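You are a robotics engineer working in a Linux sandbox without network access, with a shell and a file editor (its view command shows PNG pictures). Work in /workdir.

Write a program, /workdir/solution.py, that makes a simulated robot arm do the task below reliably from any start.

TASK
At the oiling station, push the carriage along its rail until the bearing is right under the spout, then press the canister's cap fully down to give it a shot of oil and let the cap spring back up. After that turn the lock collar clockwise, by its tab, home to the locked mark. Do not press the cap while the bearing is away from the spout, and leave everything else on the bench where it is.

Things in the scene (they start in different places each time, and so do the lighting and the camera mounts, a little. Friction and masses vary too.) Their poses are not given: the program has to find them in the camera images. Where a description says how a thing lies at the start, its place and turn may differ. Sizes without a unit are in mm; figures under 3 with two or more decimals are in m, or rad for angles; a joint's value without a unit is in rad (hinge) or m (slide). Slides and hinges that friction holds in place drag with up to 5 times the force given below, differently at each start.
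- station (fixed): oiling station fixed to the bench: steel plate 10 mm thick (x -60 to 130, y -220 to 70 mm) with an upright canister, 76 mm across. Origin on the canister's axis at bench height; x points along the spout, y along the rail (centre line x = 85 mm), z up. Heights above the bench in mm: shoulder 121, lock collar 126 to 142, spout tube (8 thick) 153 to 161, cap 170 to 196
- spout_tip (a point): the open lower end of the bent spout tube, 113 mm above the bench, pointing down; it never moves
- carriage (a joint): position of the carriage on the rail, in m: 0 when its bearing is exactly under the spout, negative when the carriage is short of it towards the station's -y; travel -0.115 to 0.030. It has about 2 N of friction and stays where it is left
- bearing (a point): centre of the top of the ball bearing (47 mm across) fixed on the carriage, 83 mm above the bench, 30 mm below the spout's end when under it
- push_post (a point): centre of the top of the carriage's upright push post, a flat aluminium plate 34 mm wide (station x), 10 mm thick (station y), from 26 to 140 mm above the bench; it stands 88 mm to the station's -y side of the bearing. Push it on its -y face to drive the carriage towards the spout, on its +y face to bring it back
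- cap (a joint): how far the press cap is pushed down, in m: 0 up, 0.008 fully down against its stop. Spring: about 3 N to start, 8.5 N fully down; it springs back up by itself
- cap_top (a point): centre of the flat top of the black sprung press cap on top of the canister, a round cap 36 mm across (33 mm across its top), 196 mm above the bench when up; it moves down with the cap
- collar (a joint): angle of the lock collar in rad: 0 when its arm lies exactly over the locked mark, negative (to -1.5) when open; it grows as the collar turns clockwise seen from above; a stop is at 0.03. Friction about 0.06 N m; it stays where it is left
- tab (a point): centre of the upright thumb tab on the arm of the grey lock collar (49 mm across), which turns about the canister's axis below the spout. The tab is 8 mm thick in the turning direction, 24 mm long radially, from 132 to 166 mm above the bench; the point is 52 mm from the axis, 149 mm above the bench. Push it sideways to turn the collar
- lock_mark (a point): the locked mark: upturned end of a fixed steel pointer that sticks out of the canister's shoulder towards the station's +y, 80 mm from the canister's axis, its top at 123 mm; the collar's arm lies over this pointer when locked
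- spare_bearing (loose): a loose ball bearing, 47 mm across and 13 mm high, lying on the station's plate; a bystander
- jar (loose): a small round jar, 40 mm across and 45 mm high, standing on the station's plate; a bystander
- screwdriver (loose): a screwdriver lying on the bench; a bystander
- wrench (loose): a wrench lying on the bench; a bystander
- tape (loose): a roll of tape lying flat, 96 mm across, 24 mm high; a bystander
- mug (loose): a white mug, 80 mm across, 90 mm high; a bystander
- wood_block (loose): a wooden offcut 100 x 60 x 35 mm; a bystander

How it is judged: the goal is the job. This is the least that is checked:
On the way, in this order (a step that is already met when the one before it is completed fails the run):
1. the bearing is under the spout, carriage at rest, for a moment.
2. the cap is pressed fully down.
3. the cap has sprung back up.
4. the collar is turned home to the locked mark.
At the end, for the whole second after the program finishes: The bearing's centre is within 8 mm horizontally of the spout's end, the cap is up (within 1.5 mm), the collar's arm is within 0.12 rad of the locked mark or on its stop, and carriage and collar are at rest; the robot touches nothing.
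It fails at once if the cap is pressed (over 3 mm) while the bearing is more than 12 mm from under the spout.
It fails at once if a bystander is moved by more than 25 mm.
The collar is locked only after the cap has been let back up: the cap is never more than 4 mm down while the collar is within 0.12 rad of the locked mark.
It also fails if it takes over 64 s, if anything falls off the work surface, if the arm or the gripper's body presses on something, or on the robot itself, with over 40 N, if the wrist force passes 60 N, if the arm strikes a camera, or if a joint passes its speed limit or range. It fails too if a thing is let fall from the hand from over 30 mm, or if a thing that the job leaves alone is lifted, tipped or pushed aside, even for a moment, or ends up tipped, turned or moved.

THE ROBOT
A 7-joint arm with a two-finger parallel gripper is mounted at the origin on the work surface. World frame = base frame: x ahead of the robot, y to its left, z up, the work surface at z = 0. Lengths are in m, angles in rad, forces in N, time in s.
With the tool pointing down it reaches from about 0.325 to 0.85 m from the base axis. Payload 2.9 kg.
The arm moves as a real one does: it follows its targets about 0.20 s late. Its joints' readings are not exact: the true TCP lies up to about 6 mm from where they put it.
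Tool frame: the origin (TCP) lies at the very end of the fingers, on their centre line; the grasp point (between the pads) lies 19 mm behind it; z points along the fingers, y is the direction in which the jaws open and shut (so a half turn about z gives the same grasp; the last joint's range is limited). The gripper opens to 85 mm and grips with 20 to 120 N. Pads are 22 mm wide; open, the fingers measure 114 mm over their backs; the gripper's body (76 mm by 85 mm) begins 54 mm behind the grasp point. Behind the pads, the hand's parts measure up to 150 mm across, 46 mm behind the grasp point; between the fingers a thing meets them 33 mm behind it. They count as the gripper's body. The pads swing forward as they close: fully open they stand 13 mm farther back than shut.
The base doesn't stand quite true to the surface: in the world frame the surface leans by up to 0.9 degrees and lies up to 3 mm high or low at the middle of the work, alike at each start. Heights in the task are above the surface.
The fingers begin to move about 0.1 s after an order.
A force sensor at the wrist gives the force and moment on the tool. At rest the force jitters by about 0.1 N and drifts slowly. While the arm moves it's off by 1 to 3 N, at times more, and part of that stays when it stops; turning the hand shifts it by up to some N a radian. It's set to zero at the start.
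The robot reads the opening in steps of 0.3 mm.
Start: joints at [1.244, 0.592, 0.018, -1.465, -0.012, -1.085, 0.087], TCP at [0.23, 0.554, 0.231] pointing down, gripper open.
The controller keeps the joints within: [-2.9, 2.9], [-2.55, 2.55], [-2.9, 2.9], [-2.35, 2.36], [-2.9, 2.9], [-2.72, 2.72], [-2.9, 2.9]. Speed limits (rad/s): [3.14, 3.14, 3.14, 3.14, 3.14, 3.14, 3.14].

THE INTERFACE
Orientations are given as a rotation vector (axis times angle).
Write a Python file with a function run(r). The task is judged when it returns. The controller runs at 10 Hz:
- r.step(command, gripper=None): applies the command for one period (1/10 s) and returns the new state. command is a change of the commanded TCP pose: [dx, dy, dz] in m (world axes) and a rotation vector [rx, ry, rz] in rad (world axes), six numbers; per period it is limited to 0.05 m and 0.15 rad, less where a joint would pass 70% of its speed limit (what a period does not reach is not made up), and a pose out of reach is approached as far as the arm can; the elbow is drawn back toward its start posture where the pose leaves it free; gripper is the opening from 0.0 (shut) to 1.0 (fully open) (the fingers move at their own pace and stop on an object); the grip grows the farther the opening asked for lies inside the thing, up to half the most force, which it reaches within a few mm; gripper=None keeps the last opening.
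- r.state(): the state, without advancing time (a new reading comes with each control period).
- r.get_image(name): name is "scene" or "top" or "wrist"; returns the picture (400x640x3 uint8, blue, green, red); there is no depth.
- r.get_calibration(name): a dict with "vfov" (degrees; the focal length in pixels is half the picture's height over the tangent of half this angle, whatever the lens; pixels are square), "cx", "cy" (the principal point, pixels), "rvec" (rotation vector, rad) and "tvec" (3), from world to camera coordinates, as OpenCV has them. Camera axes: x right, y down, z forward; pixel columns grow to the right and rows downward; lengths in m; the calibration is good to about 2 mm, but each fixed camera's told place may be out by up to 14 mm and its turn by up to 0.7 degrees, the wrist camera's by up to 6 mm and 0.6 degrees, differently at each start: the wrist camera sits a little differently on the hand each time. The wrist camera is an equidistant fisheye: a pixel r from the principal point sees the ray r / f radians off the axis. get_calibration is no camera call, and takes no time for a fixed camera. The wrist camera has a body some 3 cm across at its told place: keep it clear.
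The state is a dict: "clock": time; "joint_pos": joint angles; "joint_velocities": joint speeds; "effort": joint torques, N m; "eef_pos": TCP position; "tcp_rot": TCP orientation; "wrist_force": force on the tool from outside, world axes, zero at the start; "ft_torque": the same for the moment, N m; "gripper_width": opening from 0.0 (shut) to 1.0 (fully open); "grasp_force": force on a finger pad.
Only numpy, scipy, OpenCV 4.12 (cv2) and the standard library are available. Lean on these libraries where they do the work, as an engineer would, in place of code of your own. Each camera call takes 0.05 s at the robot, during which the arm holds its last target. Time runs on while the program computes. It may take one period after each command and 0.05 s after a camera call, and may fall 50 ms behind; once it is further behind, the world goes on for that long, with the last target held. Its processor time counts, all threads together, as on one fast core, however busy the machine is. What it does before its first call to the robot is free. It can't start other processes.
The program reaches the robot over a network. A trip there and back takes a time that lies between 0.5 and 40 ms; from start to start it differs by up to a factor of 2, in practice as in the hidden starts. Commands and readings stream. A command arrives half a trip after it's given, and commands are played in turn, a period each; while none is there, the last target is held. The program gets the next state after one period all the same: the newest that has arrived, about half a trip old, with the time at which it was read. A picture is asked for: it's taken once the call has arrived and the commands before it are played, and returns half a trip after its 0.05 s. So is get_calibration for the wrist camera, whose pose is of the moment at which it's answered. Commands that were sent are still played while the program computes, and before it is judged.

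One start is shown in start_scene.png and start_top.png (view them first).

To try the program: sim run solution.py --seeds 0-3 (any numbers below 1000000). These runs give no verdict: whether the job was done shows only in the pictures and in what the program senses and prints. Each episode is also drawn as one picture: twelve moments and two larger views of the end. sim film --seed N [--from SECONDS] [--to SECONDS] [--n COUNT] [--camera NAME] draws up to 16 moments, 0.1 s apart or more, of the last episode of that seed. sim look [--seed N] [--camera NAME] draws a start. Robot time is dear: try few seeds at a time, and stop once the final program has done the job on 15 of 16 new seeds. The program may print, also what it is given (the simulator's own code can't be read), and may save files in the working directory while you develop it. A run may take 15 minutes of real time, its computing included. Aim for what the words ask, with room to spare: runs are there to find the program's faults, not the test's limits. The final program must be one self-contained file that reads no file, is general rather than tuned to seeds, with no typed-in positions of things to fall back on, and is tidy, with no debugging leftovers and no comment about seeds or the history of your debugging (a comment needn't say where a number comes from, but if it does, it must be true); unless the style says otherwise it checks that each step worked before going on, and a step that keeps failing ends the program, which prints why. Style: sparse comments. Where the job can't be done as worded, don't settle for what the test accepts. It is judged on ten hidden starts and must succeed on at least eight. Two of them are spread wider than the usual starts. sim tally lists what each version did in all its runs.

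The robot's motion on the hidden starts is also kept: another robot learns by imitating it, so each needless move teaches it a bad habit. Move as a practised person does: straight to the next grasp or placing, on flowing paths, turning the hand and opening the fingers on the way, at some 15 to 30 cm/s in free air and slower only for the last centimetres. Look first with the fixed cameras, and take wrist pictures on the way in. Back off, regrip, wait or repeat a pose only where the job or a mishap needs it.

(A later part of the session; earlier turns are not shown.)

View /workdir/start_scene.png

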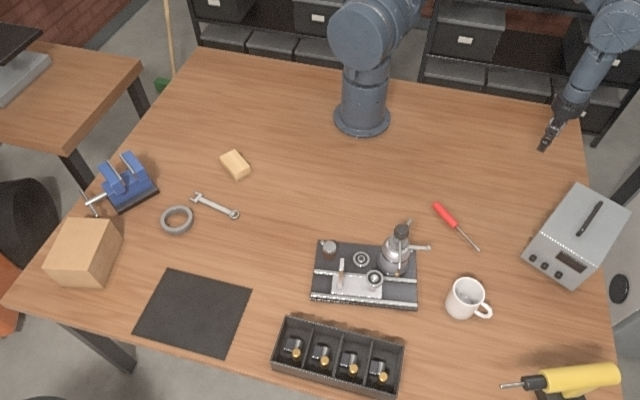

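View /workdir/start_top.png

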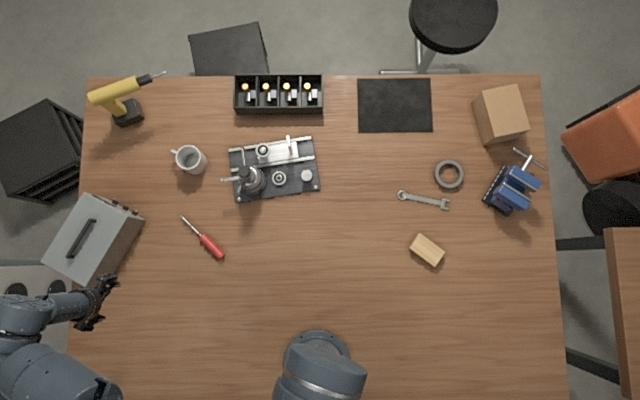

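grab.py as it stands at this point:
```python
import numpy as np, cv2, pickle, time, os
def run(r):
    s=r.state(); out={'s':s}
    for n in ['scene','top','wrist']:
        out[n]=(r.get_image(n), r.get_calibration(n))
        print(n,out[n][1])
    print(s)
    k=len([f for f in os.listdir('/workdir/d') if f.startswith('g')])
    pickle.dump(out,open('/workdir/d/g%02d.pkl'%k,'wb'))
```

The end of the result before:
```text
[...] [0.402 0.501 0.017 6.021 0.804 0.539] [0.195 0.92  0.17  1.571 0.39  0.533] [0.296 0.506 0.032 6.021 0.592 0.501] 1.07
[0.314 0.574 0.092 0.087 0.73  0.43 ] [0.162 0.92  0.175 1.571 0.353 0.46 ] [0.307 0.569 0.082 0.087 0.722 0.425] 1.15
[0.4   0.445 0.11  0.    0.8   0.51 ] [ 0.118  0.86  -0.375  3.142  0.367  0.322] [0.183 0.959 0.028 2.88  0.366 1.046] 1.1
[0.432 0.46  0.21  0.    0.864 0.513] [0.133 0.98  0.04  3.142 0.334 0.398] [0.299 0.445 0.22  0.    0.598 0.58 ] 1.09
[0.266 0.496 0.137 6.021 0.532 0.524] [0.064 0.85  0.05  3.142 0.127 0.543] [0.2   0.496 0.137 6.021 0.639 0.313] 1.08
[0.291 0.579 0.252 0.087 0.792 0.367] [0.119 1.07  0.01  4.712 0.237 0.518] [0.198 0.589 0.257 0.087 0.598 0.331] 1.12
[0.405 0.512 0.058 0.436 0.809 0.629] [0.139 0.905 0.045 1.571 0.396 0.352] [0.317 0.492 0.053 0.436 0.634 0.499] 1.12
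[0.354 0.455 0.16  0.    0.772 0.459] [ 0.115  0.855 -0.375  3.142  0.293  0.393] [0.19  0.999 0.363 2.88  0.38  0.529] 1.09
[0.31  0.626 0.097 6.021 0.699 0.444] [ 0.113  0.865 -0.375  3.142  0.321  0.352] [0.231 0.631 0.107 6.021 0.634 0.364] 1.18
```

```bash
cd /workdir; { sed '/^if __name__/,$d' coarse.py; cat <<'E'
import pickle,os
def down(yaw,tilt=0): return Rot.from_euler('z',yaw)*Rot.from_euler('x',np.pi)*Rot.from_euler('y',tilt)
def run(r):
    s=r.state(); top=(r.get_image('top'),r.get_calibration('top')); sc=(r.get_image('scene'),r.get_calibration('scene'))
    w0=(r.get_image('wrist'),r.get_calibration('wrist'),r.state())
    _,x,y,a,_,_=find(*top)[0]; a=(a+np.pi)%(2*np.pi)-np.pi
    W=lambda p: np.array([x,y,0])+rz(a)@p
    cur=[s['eef_pos'].copy(),Rot.from_rotvec(s['tcp_rot'])]
    log=[];pics=[]
    def pic(tag):
        s0=r.state();c0=r.get_calibration('wrist');s1=r.state();im=r.get_image('wrist');s2=r.state();c1=r.get_calibration('wrist');s3=r.state()
        pics.append(dict(tag=tag,im=im,c0=c0,c1=c1,s=[s0,s1,s2,s3]))
    def go(p,R,T,shots=(),g=0.):
        p0,R0=cur; dv=(R*R0.inv()).as_rotvec(); n=int(T*10)
        for i in range(1,n+1):
            u=i/n;u=u*u*(3-2*u)
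            pn=p0+(p-p0)*u;Rn=Rot.from_rotvec(dv*u)*R0
            st=r.step(np.r_[pn-cur[0],(Rn*cur[1].inv()).as_rotvec()],g); cur[:]=pn,Rn
            log.append((pn,Rn.as_rotvec(),st))
            if i in shots: pic('move')
    def hold(n=6):
        go(cur[0],cur[1],n/10); pic('still')
    go(W([0,0,.30]),down(a),3,(15,20,25));hold()
    go(W([.05,-.1,.27]),down(a),1);hold()
    go(W([.085,-.2,.2]),down(a),1.2,(6,));hold()
    go(W([.085,-.11,.19]),down(a),1);hold()
    go(W([0,0,.235]),down(a-.3),1.5);hold()
    go(W([-.04,.04,.22]),down(a-.7),1);hold()
    go(W([0,.055,.22]),down(a-1.57),1.3);hold()
    go(W([0,-.05,.27]),down(a-1.57),1);hold()
    go(W([0,0,.27]),down(a+1.2),3);hold()
    go(W([.08,-.06,.25]),down(a,-.5),2);hold()
    go(W([.0,-.06,.27]),down(a,.5),2);hold()
    k=len([f for f in os.listdir('/workdir/d') if f.startswith('e')])
    pickle.dump(dict(top=top,scene=sc,w0=w0,pose=(x,y,a),log=log,pics=pics),open('/workdir/d/e%02d.pkl'%k,'wb'))
E
} > ex.py; time sim run ex.py --seeds 1; cat > v3.py <<'E'
import pickle,cv2,numpy as np,sys
e=pickle.load(open(sys.argv[1],'rb'))
I=[p['im'] for p in e['pics']]
while len(I)%3: I.append(I[0]*0)
cv2.imwrite('z.png',np.vstack([np.hstack(I[i:i+3]) for i in range(0,len(I),3)]))
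for p in e['pics']: print(p['tag'],[round(s['clock'],3) for s in p['s']])
E
python3 v3.py d/e00.pkl
```

View /workdir/z.png

```text
seed 1: ran (27.44 s, 0.25 s of it while the program computed)
  peaks (forces smoothed over 0.04 s; joint_speed as a share of its limit): {'wrist_N': 2.07, 'joint_speed': 0.65}
seed 1 drawn, picture: /workdir/pics/film_13_1.png
1 run
move [1.925, 1.942, 2.0, 2.0]
move [2.5, 2.508, 2.567, 2.575]
move [3.075, 3.083, 3.142, 3.15]
still [4.25, 4.267, 4.317, 4.325]
still [5.925, 5.933, 5.992, 6.0]
move [6.6, 6.608, 6.667, 6.675]
still [7.875, 7.892, 7.942, 7.95]
still [9.55, 9.567, 9.625, 9.625]
still [11.725, 11.733, 11.792, 11.8]
still [13.4, 13.408, 13.467, 13.475]
still [15.375, 15.392, 15.45, 15.45]
still [17.05, 17.058, 17.117, 17.125]
still [20.725, 20.733, 20.792, 20.8]
still [23.4, 23.417, 23.467, 23.475]
still [26.075, 26.083, 26.142, 26.142]

real	1m0.697s
user	0m0.045s
sys	0m0.008s
```

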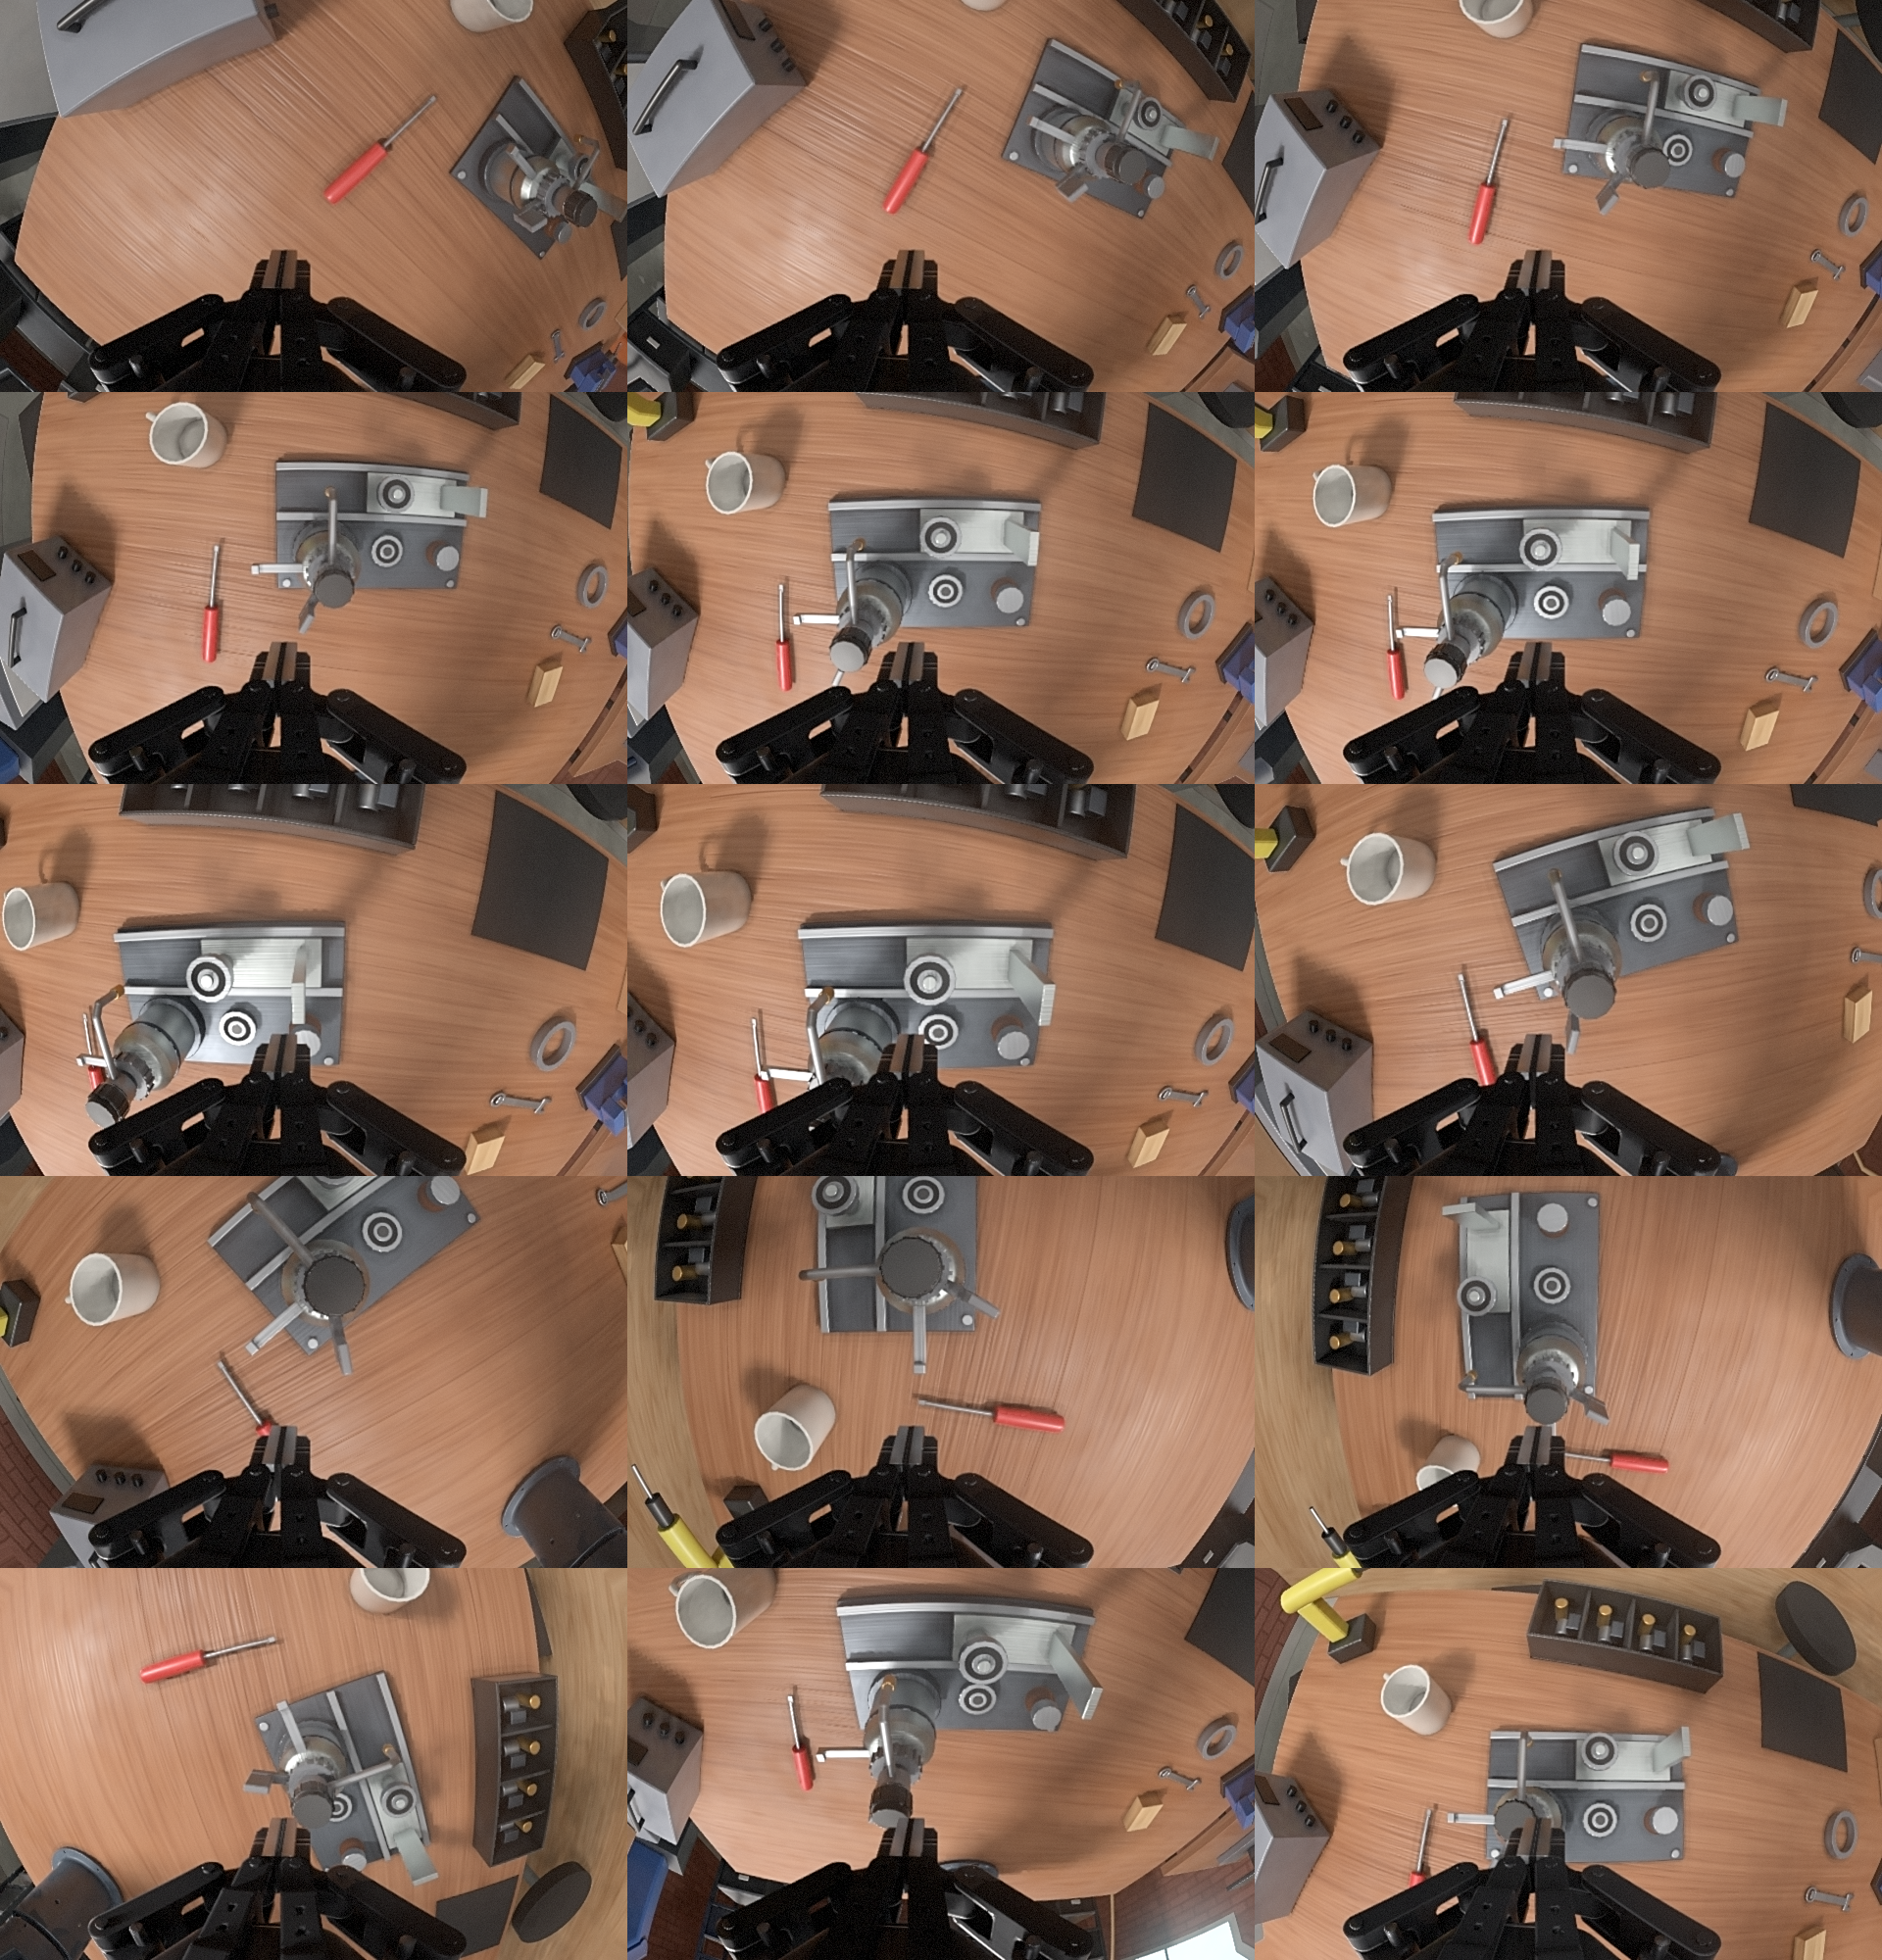

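```bash
cd /workdir; cat > v4.py <<'E'
import pickle,cv2,numpy as np,sys
e=pickle.load(open('d/e00.pkl','rb'))
I=[p['im'] for p in e['pics']]
def c(i,x,y): return cv2.resize(I[i][y:y+260,x:x+320],None,fx=3,fy=3,interpolation=cv2.INTER_CUBIC)
cv2.imwrite('z.png',np.vstack([np.hstack([c(6,60,110),c(13,160,20)]),np.hstack([c(8,200,20),c(12,180,80)])]))
g=(I[10][220:400,170:410]/255.)**.5*255
cv2.imwrite('z2.png',cv2.resize(g.astype(np.uint8),None,fx=5,fy=5,interpolation=cv2.INTER_CUBIC))
np.set_printoptions(precision=4,suppress=True,linewidth=150)
for p,rv,s in e['log'][:60]: print(round(s['clock'],3),p,s['eef_pos']-p,s['wrist_force'].round(2),round(s['gripper_width'],3),round(s['grasp_force'],1))
for p,rv,s in e['log'][60::8]: print(round(s['clock'],3),p,s['eef_pos']-p,s['wrist_force'].round(2),s['joint_pos'].round(2))
E
python3 v4.py
```

View /workdir/z.png

View /workdir/z2.png

```text
0.525 [0.2291 0.5504 0.2291] [-0.0011  0.001  -0.0002] [ 0.17  0.18 -0.12] 0.999 0.0
0.625 [0.2324 0.5474 0.2298] [-0.0043  0.0041 -0.0008] [ 0.26  0.21 -0.3 ] 0.87 0.0
0.725 [0.2375 0.5425 0.2309] [-0.0095  0.0089 -0.0016] [-0.06 -0.14 -1.01] 0.704 0.0
0.825 [0.2445 0.5359 0.2323] [-0.0131  0.0143 -0.0008] [-0.95  0.45 -0.34] 0.531 0.0
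0.925 [0.2532 0.5278 0.2342] [-0.0136  0.0183  0.0004] [-0.53  0.27 -0.38] 0.346 0.0
1.025 [0.2633 0.5183 0.2363] [-0.016   0.0209  0.0001] [-0.54  0.1  -0.12] 0.157 0.0
1.125 [0.2749 0.5075 0.2387] [-0.0189  0.0221 -0.0013] [-0.41  0.14 -0.39] 0.004 0.0
1.225 [0.2876 0.4955 0.2414] [-0.0214  0.024  -0.0021] [-0.72  0.14 -0.08] 0.0 0.0
1.325 [0.3014 0.4826 0.2442] [-0.0236  0.0261 -0.0026] [-0.19  0.42  0.21] 0.0 0.0
1.425 [0.316  0.4688 0.2473] [-0.0255  0.0283 -0.003 ] [ 0.74  0.54 -0.44] 0.0 0.0
1.525 [0.3315 0.4543 0.2506] [-0.0269  0.0305 -0.0034] [-0.17  0.1   0.09] 0.0 0.0
1.625 [0.3475 0.4393 0.2539] [-0.0278  0.0327 -0.0038] [-0.77  0.52 -0.52] 0.0 0.0
1.725 [0.364  0.4238 0.2574] [-0.028   0.035  -0.0041] [-1.04 -0.13 -0.16] 0.0 0.0
1.825 [0.3808 0.408  0.2609] [-0.0282  0.0365 -0.0047] [0.18 1.01 0.75] 0.0 0.0
1.925 [0.3978 0.3921 0.2644] [-0.0301  0.0348 -0.0061] [ 0.07 -0.17  0.25] 0.0 0.0
2.1 [0.4147 0.3762 0.268 ] [-0.0221  0.0222 -0.0059] [ 0.64 -1.53 -0.08] 0.0 0.0
2.2 [0.4315 0.3604 0.2715] [-0.0293  0.0313 -0.0054] [-0.94  1.4  -0.79] 0.0 0.0
2.3 [0.448  0.3449 0.275 ] [-0.0306  0.034  -0.0041] [ 0.16  0.44 -0.09] 0.0 0.0
2.4 [0.4641 0.3299 0.2783] [-0.0302  0.0339 -0.0023] [-0.52 -0.64  0.62] 0.0 0.0
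2.5 [0.4795 0.3154 0.2816] [-0.0292  0.0334  0.0004] [-0.32  0.23  0.03] 0.0 0.0
2.675 [0.4942 0.3016 0.2846] [-0.0183  0.0226  0.0035] [ 0.54 -1.62  0.69] 0.0 0.0
2.775 [0.508  0.2887 0.2875] [-0.0239  0.0282  0.0007] [-1.89  0.87  0.38] 0.0 0.0
2.875 [0.5207 0.2767 0.2902] [-0.0241  0.0281 -0.0012] [-0.9   0.45 -0.29] 0.0 0.0
2.975 [0.5322 0.2659 0.2926] [-0.0223  0.0262 -0.0019] [-1.63 -0.01 -0.56] 0.0 0.0
3.075 [0.5424 0.2564 0.2947] [-0.0197  0.0229 -0.0013] [-0.96 -0.47 -0.38] 0.0 0.0
3.25 [0.551  0.2483 0.2965] [-0.0102  0.0119  0.0006] [ 0.32 -1.18 -0.31] 0.0 0.0
3.35 [0.558  0.2417 0.298 ] [-0.0127  0.0163 -0.0007] [-1.85  0.12 -0.39] 0.0 0.0
3.45 [0.5632 0.2368 0.2991] [-0.0112  0.0157 -0.0003] [-1.24  0.41  0.18] 0.0 0.0
3.55 [0.5664 0.2338 0.2998] [-0.0071  0.0116  0.0005] [-0.77 -0.01 -0.24] 0.0 0.0
3.65 [0.5675 0.2328 0.3   ] [-0.0031  0.0077  0.001 ] [-0.93 -0.21 -0.54] 0.0 0.0
3.75 [0.5675 0.2328 0.3   ] [-0.      0.0046  0.0016] [-0.28 -0.14 -0.29] 0.0 0.0
3.85 [0.5675 0.2328 0.3   ] [0.0014 0.0034 0.0016] [-0.85  0.09 -0.08] 0.0 0.0
3.95 [0.5675 0.2328 0.3   ] [0.0021 0.0034 0.0009] [-1.11 -0.14 -0.32] 0.0 0.0
4.05 [0.5675 0.2328 0.3   ] [0.0028 0.0036 0.0006] [-1.26  0.14 -0.05] 0.0 0.0
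4.15 [0.5675 0.2328 0.3   ] [0.0034 0.0037 0.0001] [-0.95 -0.08 -0.14] 0.0 0.0
4.25 [0.5675 0.2328 0.3   ] [0.004  0.004  0.0001] [-1.01 -0.16 -0.55] 0.0 0.0
4.425 [0.5694 0.2303 0.2992] [0.0008 0.0054 0.0029] [-1.2  -0.48 -0.04] 0.0 0.0
4.525 [0.5744 0.2234 0.2969] [-0.0042  0.0114  0.0057] [-0.83  0.33  0.06] 0.0 0.0
4.625 [0.5819 0.2134 0.2935] [-0.01    0.0181  0.0083] [-0.85  0.31 -0.11] 0.0 0.0
4.725 [0.591  0.2012 0.2894] [-0.0153  0.0228  0.0122] [-1.    0.27  0.39] 0.0 0.0
4.825 [0.6008 0.1879 0.285 ] [-0.0193  0.0251  0.0153] [-1.26  0.43  0.62] 0.0 0.0
4.925 [0.6107 0.1746 0.2806] [-0.0207  0.0264  0.0132] [-1.47  0.19 -0.63] 0.0 0.0
5.025 [0.6197 0.1624 0.2765] [-0.0188  0.0265  0.0112] [-1.11 -0.23  0.03] 0.0 0.0
5.125 [0.6272 0.1523 0.2731] [-0.0157  0.024   0.009 ] [-0.62 -0.45  0.07] 0.0 0.0
5.225 [0.6322 0.1455 0.2708] [-0.0117  0.0192  0.0072] [-0.78  0.18 -0.14] 0.0 0.0
5.325 [0.6341 0.143  0.27  ] [-0.0061  0.0124  0.005 ] [-1.29 -0.57  0.16] 0.0 0.0
5.425 [0.6341 0.143  0.27  ] [-0.0014  0.0062  0.003 ] [-0.8  -0.66 -0.67] 0.0 0.0
5.525 [0.6341 0.143  0.27  ] [0.0008 0.0038 0.0024] [-0.68 -0.4  -0.09] 0.0 0.0
5.625 [0.6341 0.143  0.27  ] [0.0017 0.0035 0.0024] [-1.15  0.05  0.11] 0.0 0.0
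5.725 [0.6341 0.143  0.27  ] [0.0022 0.0036 0.0019] [-1.25 -0.01 -0.15] 0.0 0.0
5.825 [0.6341 0.143  0.27  ] [0.0029 0.0036 0.0018] [-1.06 -0.37  0.17] 0.0 0.0
5.925 [0.6341 0.143  0.27  ] [0.0035 0.0035 0.0015] [-1.33  0.02 -0.36] 0.0 0.0
6.1 [0.6351 0.1412 0.2686] [0.0033 0.0053 0.0026] [-1.32  0.04  0.18] 0.0 0.0
6.2 [0.638  0.1361 0.2648] [0.0003 0.0096 0.0056] [-1.5   0.39  0.32] 0.0 0.0
6.3 [0.6422 0.1285 0.2591] [-0.0036  0.0148  0.0098] [-1.25  0.25 -0.53] 0.0 0.0
6.4 [0.6476 0.119  0.2519] [-0.0058  0.0191  0.0165] [-1.25  0.65  0.29] 0.0 0.0
6.5 [0.6536 0.1082 0.2437] [-0.0068  0.0223  0.0238] [-1.02 -0.15  0.81] 0.0 0.0
6.6 [0.66   0.0968 0.235 ] [-0.0087  0.0241  0.0246] [-1.15  0.24  0.06] 0.0 0.0
6.775 [0.6664 0.0853 0.2263] [-0.0094  0.0169  0.0124] [-1.26 -0.86 -1.29] 0.0 0.0
6.875 [0.6725 0.0745 0.2181] [-0.0125  0.022   0.0144] [-1.45  0.61  0.09] 0.0 0.0
6.975 [0.6778 0.065  0.2109] [-0.0111  0.0225  0.0161] [-1.79  0.33  0.2 ] [ 0.18  0.73  0.04 -1.21 -0.03 -1.19  0.05]
7.775 [0.6859 0.0506 0.2   ] [0.0028 0.0032 0.0025] [-0.93 -0.03  0.26] [ 0.11  0.78  0.07 -1.19 -0.05 -1.17  0.  ]
8.65 [0.6737 0.1201 0.1922] [ 0.0066 -0.0224  0.0037] [-1.23 -0.02 -0.06] [ 0.17  0.78  0.08 -1.21 -0.06 -1.15  0.08]
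9.45 [0.6703 0.1392 0.19  ] [0.0024 0.0026 0.003 ] [-1.11 -0.2   0.05] [ 0.23  0.77  0.09 -1.22 -0.07 -1.14  0.15]
10.325 [0.624  0.1813 0.2103] [ 0.0219 -0.0142 -0.0053] [-0.45 -0.83  0.37] [ 0.29  0.73  0.06 -1.28 -0.05 -1.13  0.26]
11.125 [0.5675 0.2328 0.235 ] [ 0.0086 -0.0012  0.0016] [-1.37  0.37 -0.05] [ 0.46  0.63 -0.01 -1.39 -0.   -1.12  0.56]
12.0 [0.5627 0.2362 0.2334] [0.0054 0.0013 0.0036] [-0.8  -0.51 -0.25] [ 0.48  0.62 -0.   -1.4   0.   -1.12  0.6 ]
12.8 [0.5212 0.2652 0.22  ] [ 0.0086 -0.0017  0.0041] [-1.49  0.37  0.02] [ 0.59  0.61 -0.08 -1.47  0.04 -1.06  0.98]
13.675 [0.5235 0.2666 0.22  ] [-0.0017  0.004   0.0024] [-1.63  0.53  0.03] [ 0.61  0.61 -0.07 -1.48  0.04 -1.05  1.06]
14.475 [0.553 0.284 0.22 ] [-0.0022 -0.0034  0.0052] [-2.18  1.72 -0.28] [ 0.63  0.67 -0.13 -1.37  0.09 -1.1   1.59]
15.275 [0.558  0.2869 0.22  ] [0.0017 0.0058 0.0031] [-1.96  1.76 -0.19] [ 0.63  0.71 -0.13 -1.31  0.09 -1.13  1.88]
16.15 [0.5723 0.2059 0.2592] [-0.0023  0.0311 -0.0107] [-1.77  1.59 -0.05] [ 0.53  0.65 -0.1  -1.34  0.06 -1.16  1.83]
16.95 [0.5762 0.1835 0.27  ] [0.0019 0.0032 0.0019] [-1.96  1.2   0.03] [ 0.43  0.6  -0.07 -1.35  0.04 -1.2   1.76]
17.825 [0.575  0.1903 0.27  ] [ 0.0005 -0.0014  0.0024] [-1.51  1.29 -0.22] [ 0.4   0.58  0.   -1.37 -0.01 -1.2   1.59]
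18.625 [0.5718 0.2082 0.27  ] [-0.0003 -0.0045  0.0028] [-1.63 -0.33 -0.3 ] [ 0.31  0.53  0.18 -1.44 -0.1  -1.19  0.79]
19.425 [0.5687 0.226  0.27  ] [ 0.0001 -0.004   0.0031] [ 0.09 -0.29  0.18] [ 0.23  0.5   0.34 -1.49 -0.17 -1.19 -0.17]
20.225 [0.5675 0.2328 0.27  ] [ 0.0006 -0.0024  0.0031] [0.37 0.77 0.16] [ 0.22  0.49  0.37 -1.5  -0.19 -1.19 -0.73]
21.1 [0.5729 0.23   0.2688] [0.0011 0.0069 0.0041] [ 0.62  0.49 -0.05] [ 0.29  0.52  0.28 -1.45 -0.15 -1.18 -0.77]
21.9 [0.6188 0.2068 0.2585] [-0.0119  0.0147  0.0032] [-0.84 -0.22  0.24] [ 0.32  0.77  0.24 -1.04 -0.16 -1.56 -0.35]
22.7 [0.6561 0.1879 0.2501] [-0.0058  0.0136 -0.0114] [-0.86 -0.33 -1.49] [ 0.2   1.16  0.83 -0.31 -0.64 -2.22  0.2 ]
23.575 [0.6561 0.1875 0.2501] [ 0.0009  0.0029 -0.    ] [-0.32  0.06  0.18] [ 0.01  1.13  1.3  -0.5  -0.92 -2.29  0.42]
24.375 [0.6232 0.1817 0.2585] [0.0104 0.0048 0.0006] [-0.51  0.34  0.11] [-0.05  0.74  0.77 -1.18 -0.41 -1.61  0.46]
25.175 [0.5827 0.1745 0.2688] [ 0.0059 -0.0009  0.0013] [-0.79 -0.04  0.05] [ 0.17  0.31  0.31 -1.91 -0.33 -0.64  0.51]
25.975 [0.5779 0.1737 0.27  ] [-0.0032 -0.0003 -0.0003] [-1.15 -0.03 -0.96] [ 0.44  0.3   0.   -2.05 -0.42 -0.33  0.62]
```

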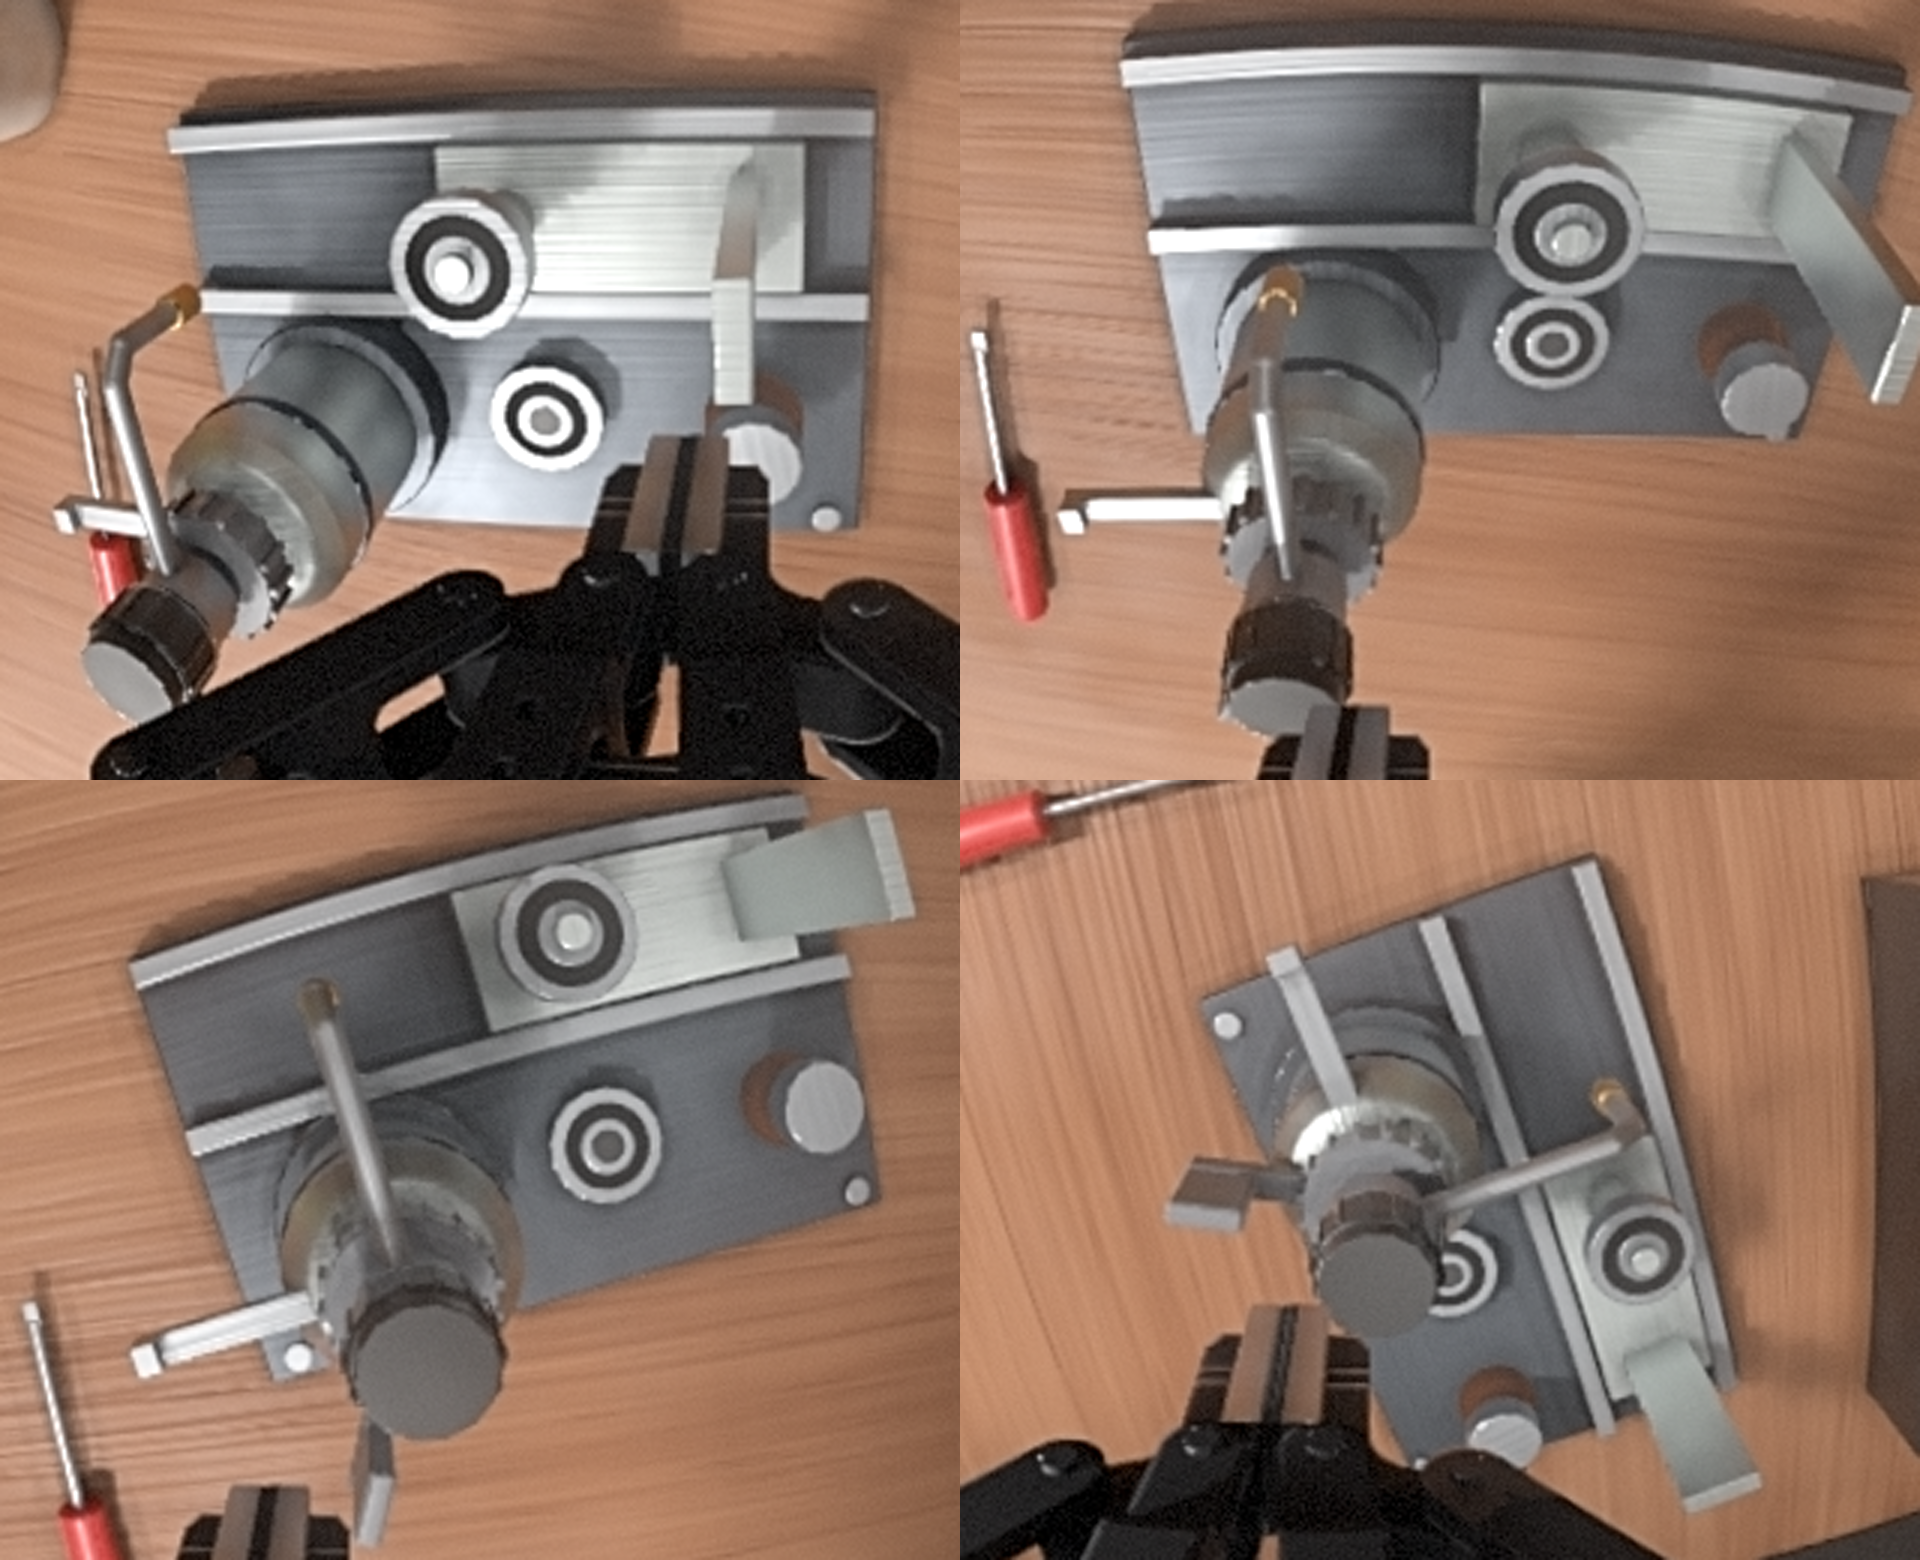

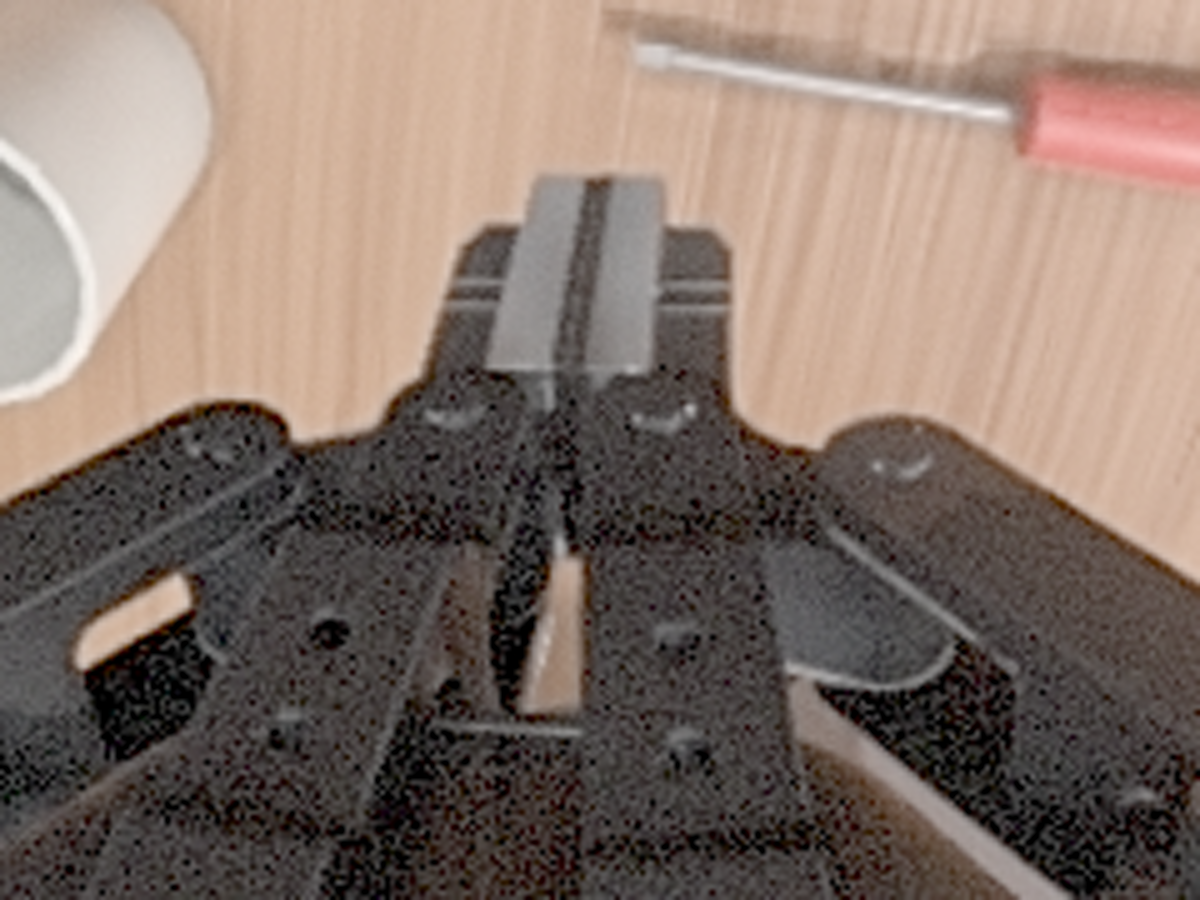

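```bash
cd /workdir; cat > pick.py <<'E'
import pickle,cv2,numpy as np
from scipy.spatial.transform import Rotation as Rot
from scipy.optimize import least_squares
np.set_printoptions(precision=1,suppress=True,linewidth=150)
e=pickle.load(open('d/e00.pkl','rb'))
off={6:(60,110,0,0),13:(160,20,960,0),8:(200,20,0,780),12:(180,80,960,780)}
obs={ # name: {img:(x,y)}
'cap':{6:(125,683),8:(428,1372),12:(1378,1285)},
'bear':{6:(456,266),13:(1570,230),8:(568,931),12:(1640,1253)},
'pin':{6:(451,272),13:(1571,241),8:(573,931),12:(1645,1262)},
'mark':{6:(65,520),13:(1072,521),8:(146,1359),12:(1283,963)},
'pl_-x-y':{6:(858,528),13:(1798,437),8:(881,1197)},
'pl_-x+y':{13:(1195,435),8:(274,1381),12:(1201,1000)},
'bolt1':{6:(825,519),8:(857,1191)},
'bolt2':{8:(298,1357),12:(1227,1025)},
'r1a':{6:(867,319),8:(850,974),12:(1598,1436)},
'r1b':{6:(867,296),8:(847,955),12:(1614,1430)},
'r1c':{6:(203,312),13:(1150,252),8:(194,1154),12:(1421,923)},
'r1d':{6:(201,291),13:(1149,231),8:(187,1133),12:(1441,916)},
'r2a':{6:(872,135),13:(1908,113),8:(806,817)},
'r2c':{6:(171,153),13:(1123,85),8:(139,987),12:(1570,869)},
'r2d':{6:(168,129),13:(1121,63),8:(132,962),12:(1592,863)},
'ca':{6:(438,146),13:(1481,84),8:(453,894)},
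'cb':{6:(804,143),13:(1848,115),8:(767,829)},
'cc':{6:(802,291),8:(799,956),12:(1613,1399)},
'post':{6:(733,341),13:(1897,354),8:(889,865),12:(1722,1491)},
'ptr_root':{13:(1222,509),8:(310,1308),12:(1346,1100)},
'ptr_e':{13:(1090,510),8:(165,1352),12:(1292,985)},
'tabtop':{8:(372,1510),12:(1206,1216)},
'bend':{6:(120,350),13:(1266,410),8:(325,1025),12:(1625,1135)},
}
def proj(c,X):
    f=200/np.tan(np.radians(c['vfov'])/2); r=np.hypot(X[0],X[1]); return X[:2]/r*np.arctan2(r,X[2])*f+[c['cx'],c['cy']]
x,y,a=e['pose']; names=list(obs); ims=list(off)
known={'cap':(0,0,196),'mark':(0,80,123),'pl_-x-y':(-60,-220,10),'pl_-x+y':(-60,70,10),'bear':(85,None,83),'post':(85,None,140)}
def res(p):
    o=[]
    for k,n in enumerate(names):
        P=p[24+3*k:27+3*k]
        for i,(u,v) in obs[n].items():
            j=ims.index(i);c=e['pics'][i]['c1'];ox,oy,sx,sy=off[i]
            uv=np.array([(u-sx+.5)/3-.5+ox,(v-sy+.5)/3-.5+oy])
            W=Rot.from_euler('z',a).apply(P/1e3)+[x,y,0]
            X=Rot.from_rotvec(p[6*j:6*j+3]).apply(Rot.from_rotvec(c['rvec']).apply(W)+c['tvec'])+p[6*j+3:6*j+6]
            o+=list(proj(c,X)-uv)
        if n in known: o+=[(P[t]-known[n][t])*3 for t in range(3) if known[n][t] is not None]
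    return np.array(o)
s=least_squares(res,np.r_[np.zeros(24),np.tile([40,-50,50.],len(names))],x_scale='jac')
print(np.sqrt(np.mean(s.fun**2)))
for k,n in enumerate(names): print(n,s.x[24+3*k:27+3*k])
print(s.x[:24].reshape(4,6)*1e3)
np.set_printoptions(precision=4)
for p in e['pics'][:6]:
    cp=lambda c:-Rot.from_rotvec(c['rvec']).inv().apply(c['tvec'])
    print([s['eef_pos'] for s in p['s']],cp(p['c1'])-cp(p['c0']))
E
python3 pick.py
```

```text
0.7823950892522725
cap [  0.2  -0.2 196. ]
bear [ 85.  -82.6  83. ]
pin [ 84.8 -82.7  89.4]
mark [ -0.   80.4 123. ]
pl_-x-y [ -59.9 -220.    10. ]
pl_-x+y [-60.   69.8  10. ]
bolt1 [ -50.9 -205.    14.6]
bolt2 [-51.   54.9  14.9]
r1a [  44.  -217.6   21.1]
r1b [  52.9 -217.5   21.3]
r1c [44.2 66.6 19.6]
r1d [53.1 66.3 18.4]
r2a [ 114.  -217.1   20.4]
r2c [114.1  66.5  20.4]
r2d [123.9  65.6  22.1]
ca [111.8 -58.4  26.4]
cb [ 111.1 -192.3   24.7]
cc [  56.8 -192.3   26.1]
post [  84.8 -170.   140. ]
ptr_root [ -0.7  29.5 116.2]
ptr_e [ -0.5  75.2 118.4]
tabtop [-44.9  24.9 166.9]
bend [ 79.3  -0.7 156.1]
[[ -9.  -16.7   2.6  31.8  -3.1   3.4]
 [ 23.6  -6.  -12.5  26.7   5.8  -4.1]
 [  9.5 -14.8   1.   27.   -6.4  -2. ]
 [  8.9   2.4   5.6  12.   30.   11.5]]
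[array([0.3677, 0.4269, 0.2583]), array([0.3702, 0.424 , 0.2586]), array([0.3788, 0.4132, 0.2594]), array([0.3788, 0.4132, 0.2594])] [ 0.0118 -0.014   0.0007]
[array([0.4503, 0.3488, 0.2819]), array([0.4517, 0.3476, 0.2824]), array([0.4613, 0.3389, 0.2855]), array([0.4626, 0.3376, 0.2858])] [ 0.0102 -0.011   0.0032]
[array([0.5226, 0.2792, 0.2935]), array([0.5237, 0.2782, 0.2937]), array([0.5305, 0.2711, 0.2953]), array([0.5315, 0.2701, 0.2955])] [ 0.0082 -0.0101  0.0019]
[array([0.5715, 0.2367, 0.3001]), array([0.5716, 0.2368, 0.3003]), array([0.5712, 0.2365, 0.301 ]), array([0.5711, 0.2364, 0.3011])] [-0.0005 -0.0004  0.0009]
[array([0.6376, 0.1465, 0.2715]), array([0.6377, 0.1465, 0.2715]), array([0.638 , 0.1465, 0.2715]), array([0.638 , 0.1465, 0.2714])] [ 0.0003 -0.0001 -0.    ]
[array([0.6513, 0.1208, 0.2596]), array([0.6516, 0.12  , 0.2586]), array([0.654 , 0.1137, 0.2515]), array([0.6544, 0.1128, 0.2504])] [ 0.003  -0.0061 -0.0075]
```

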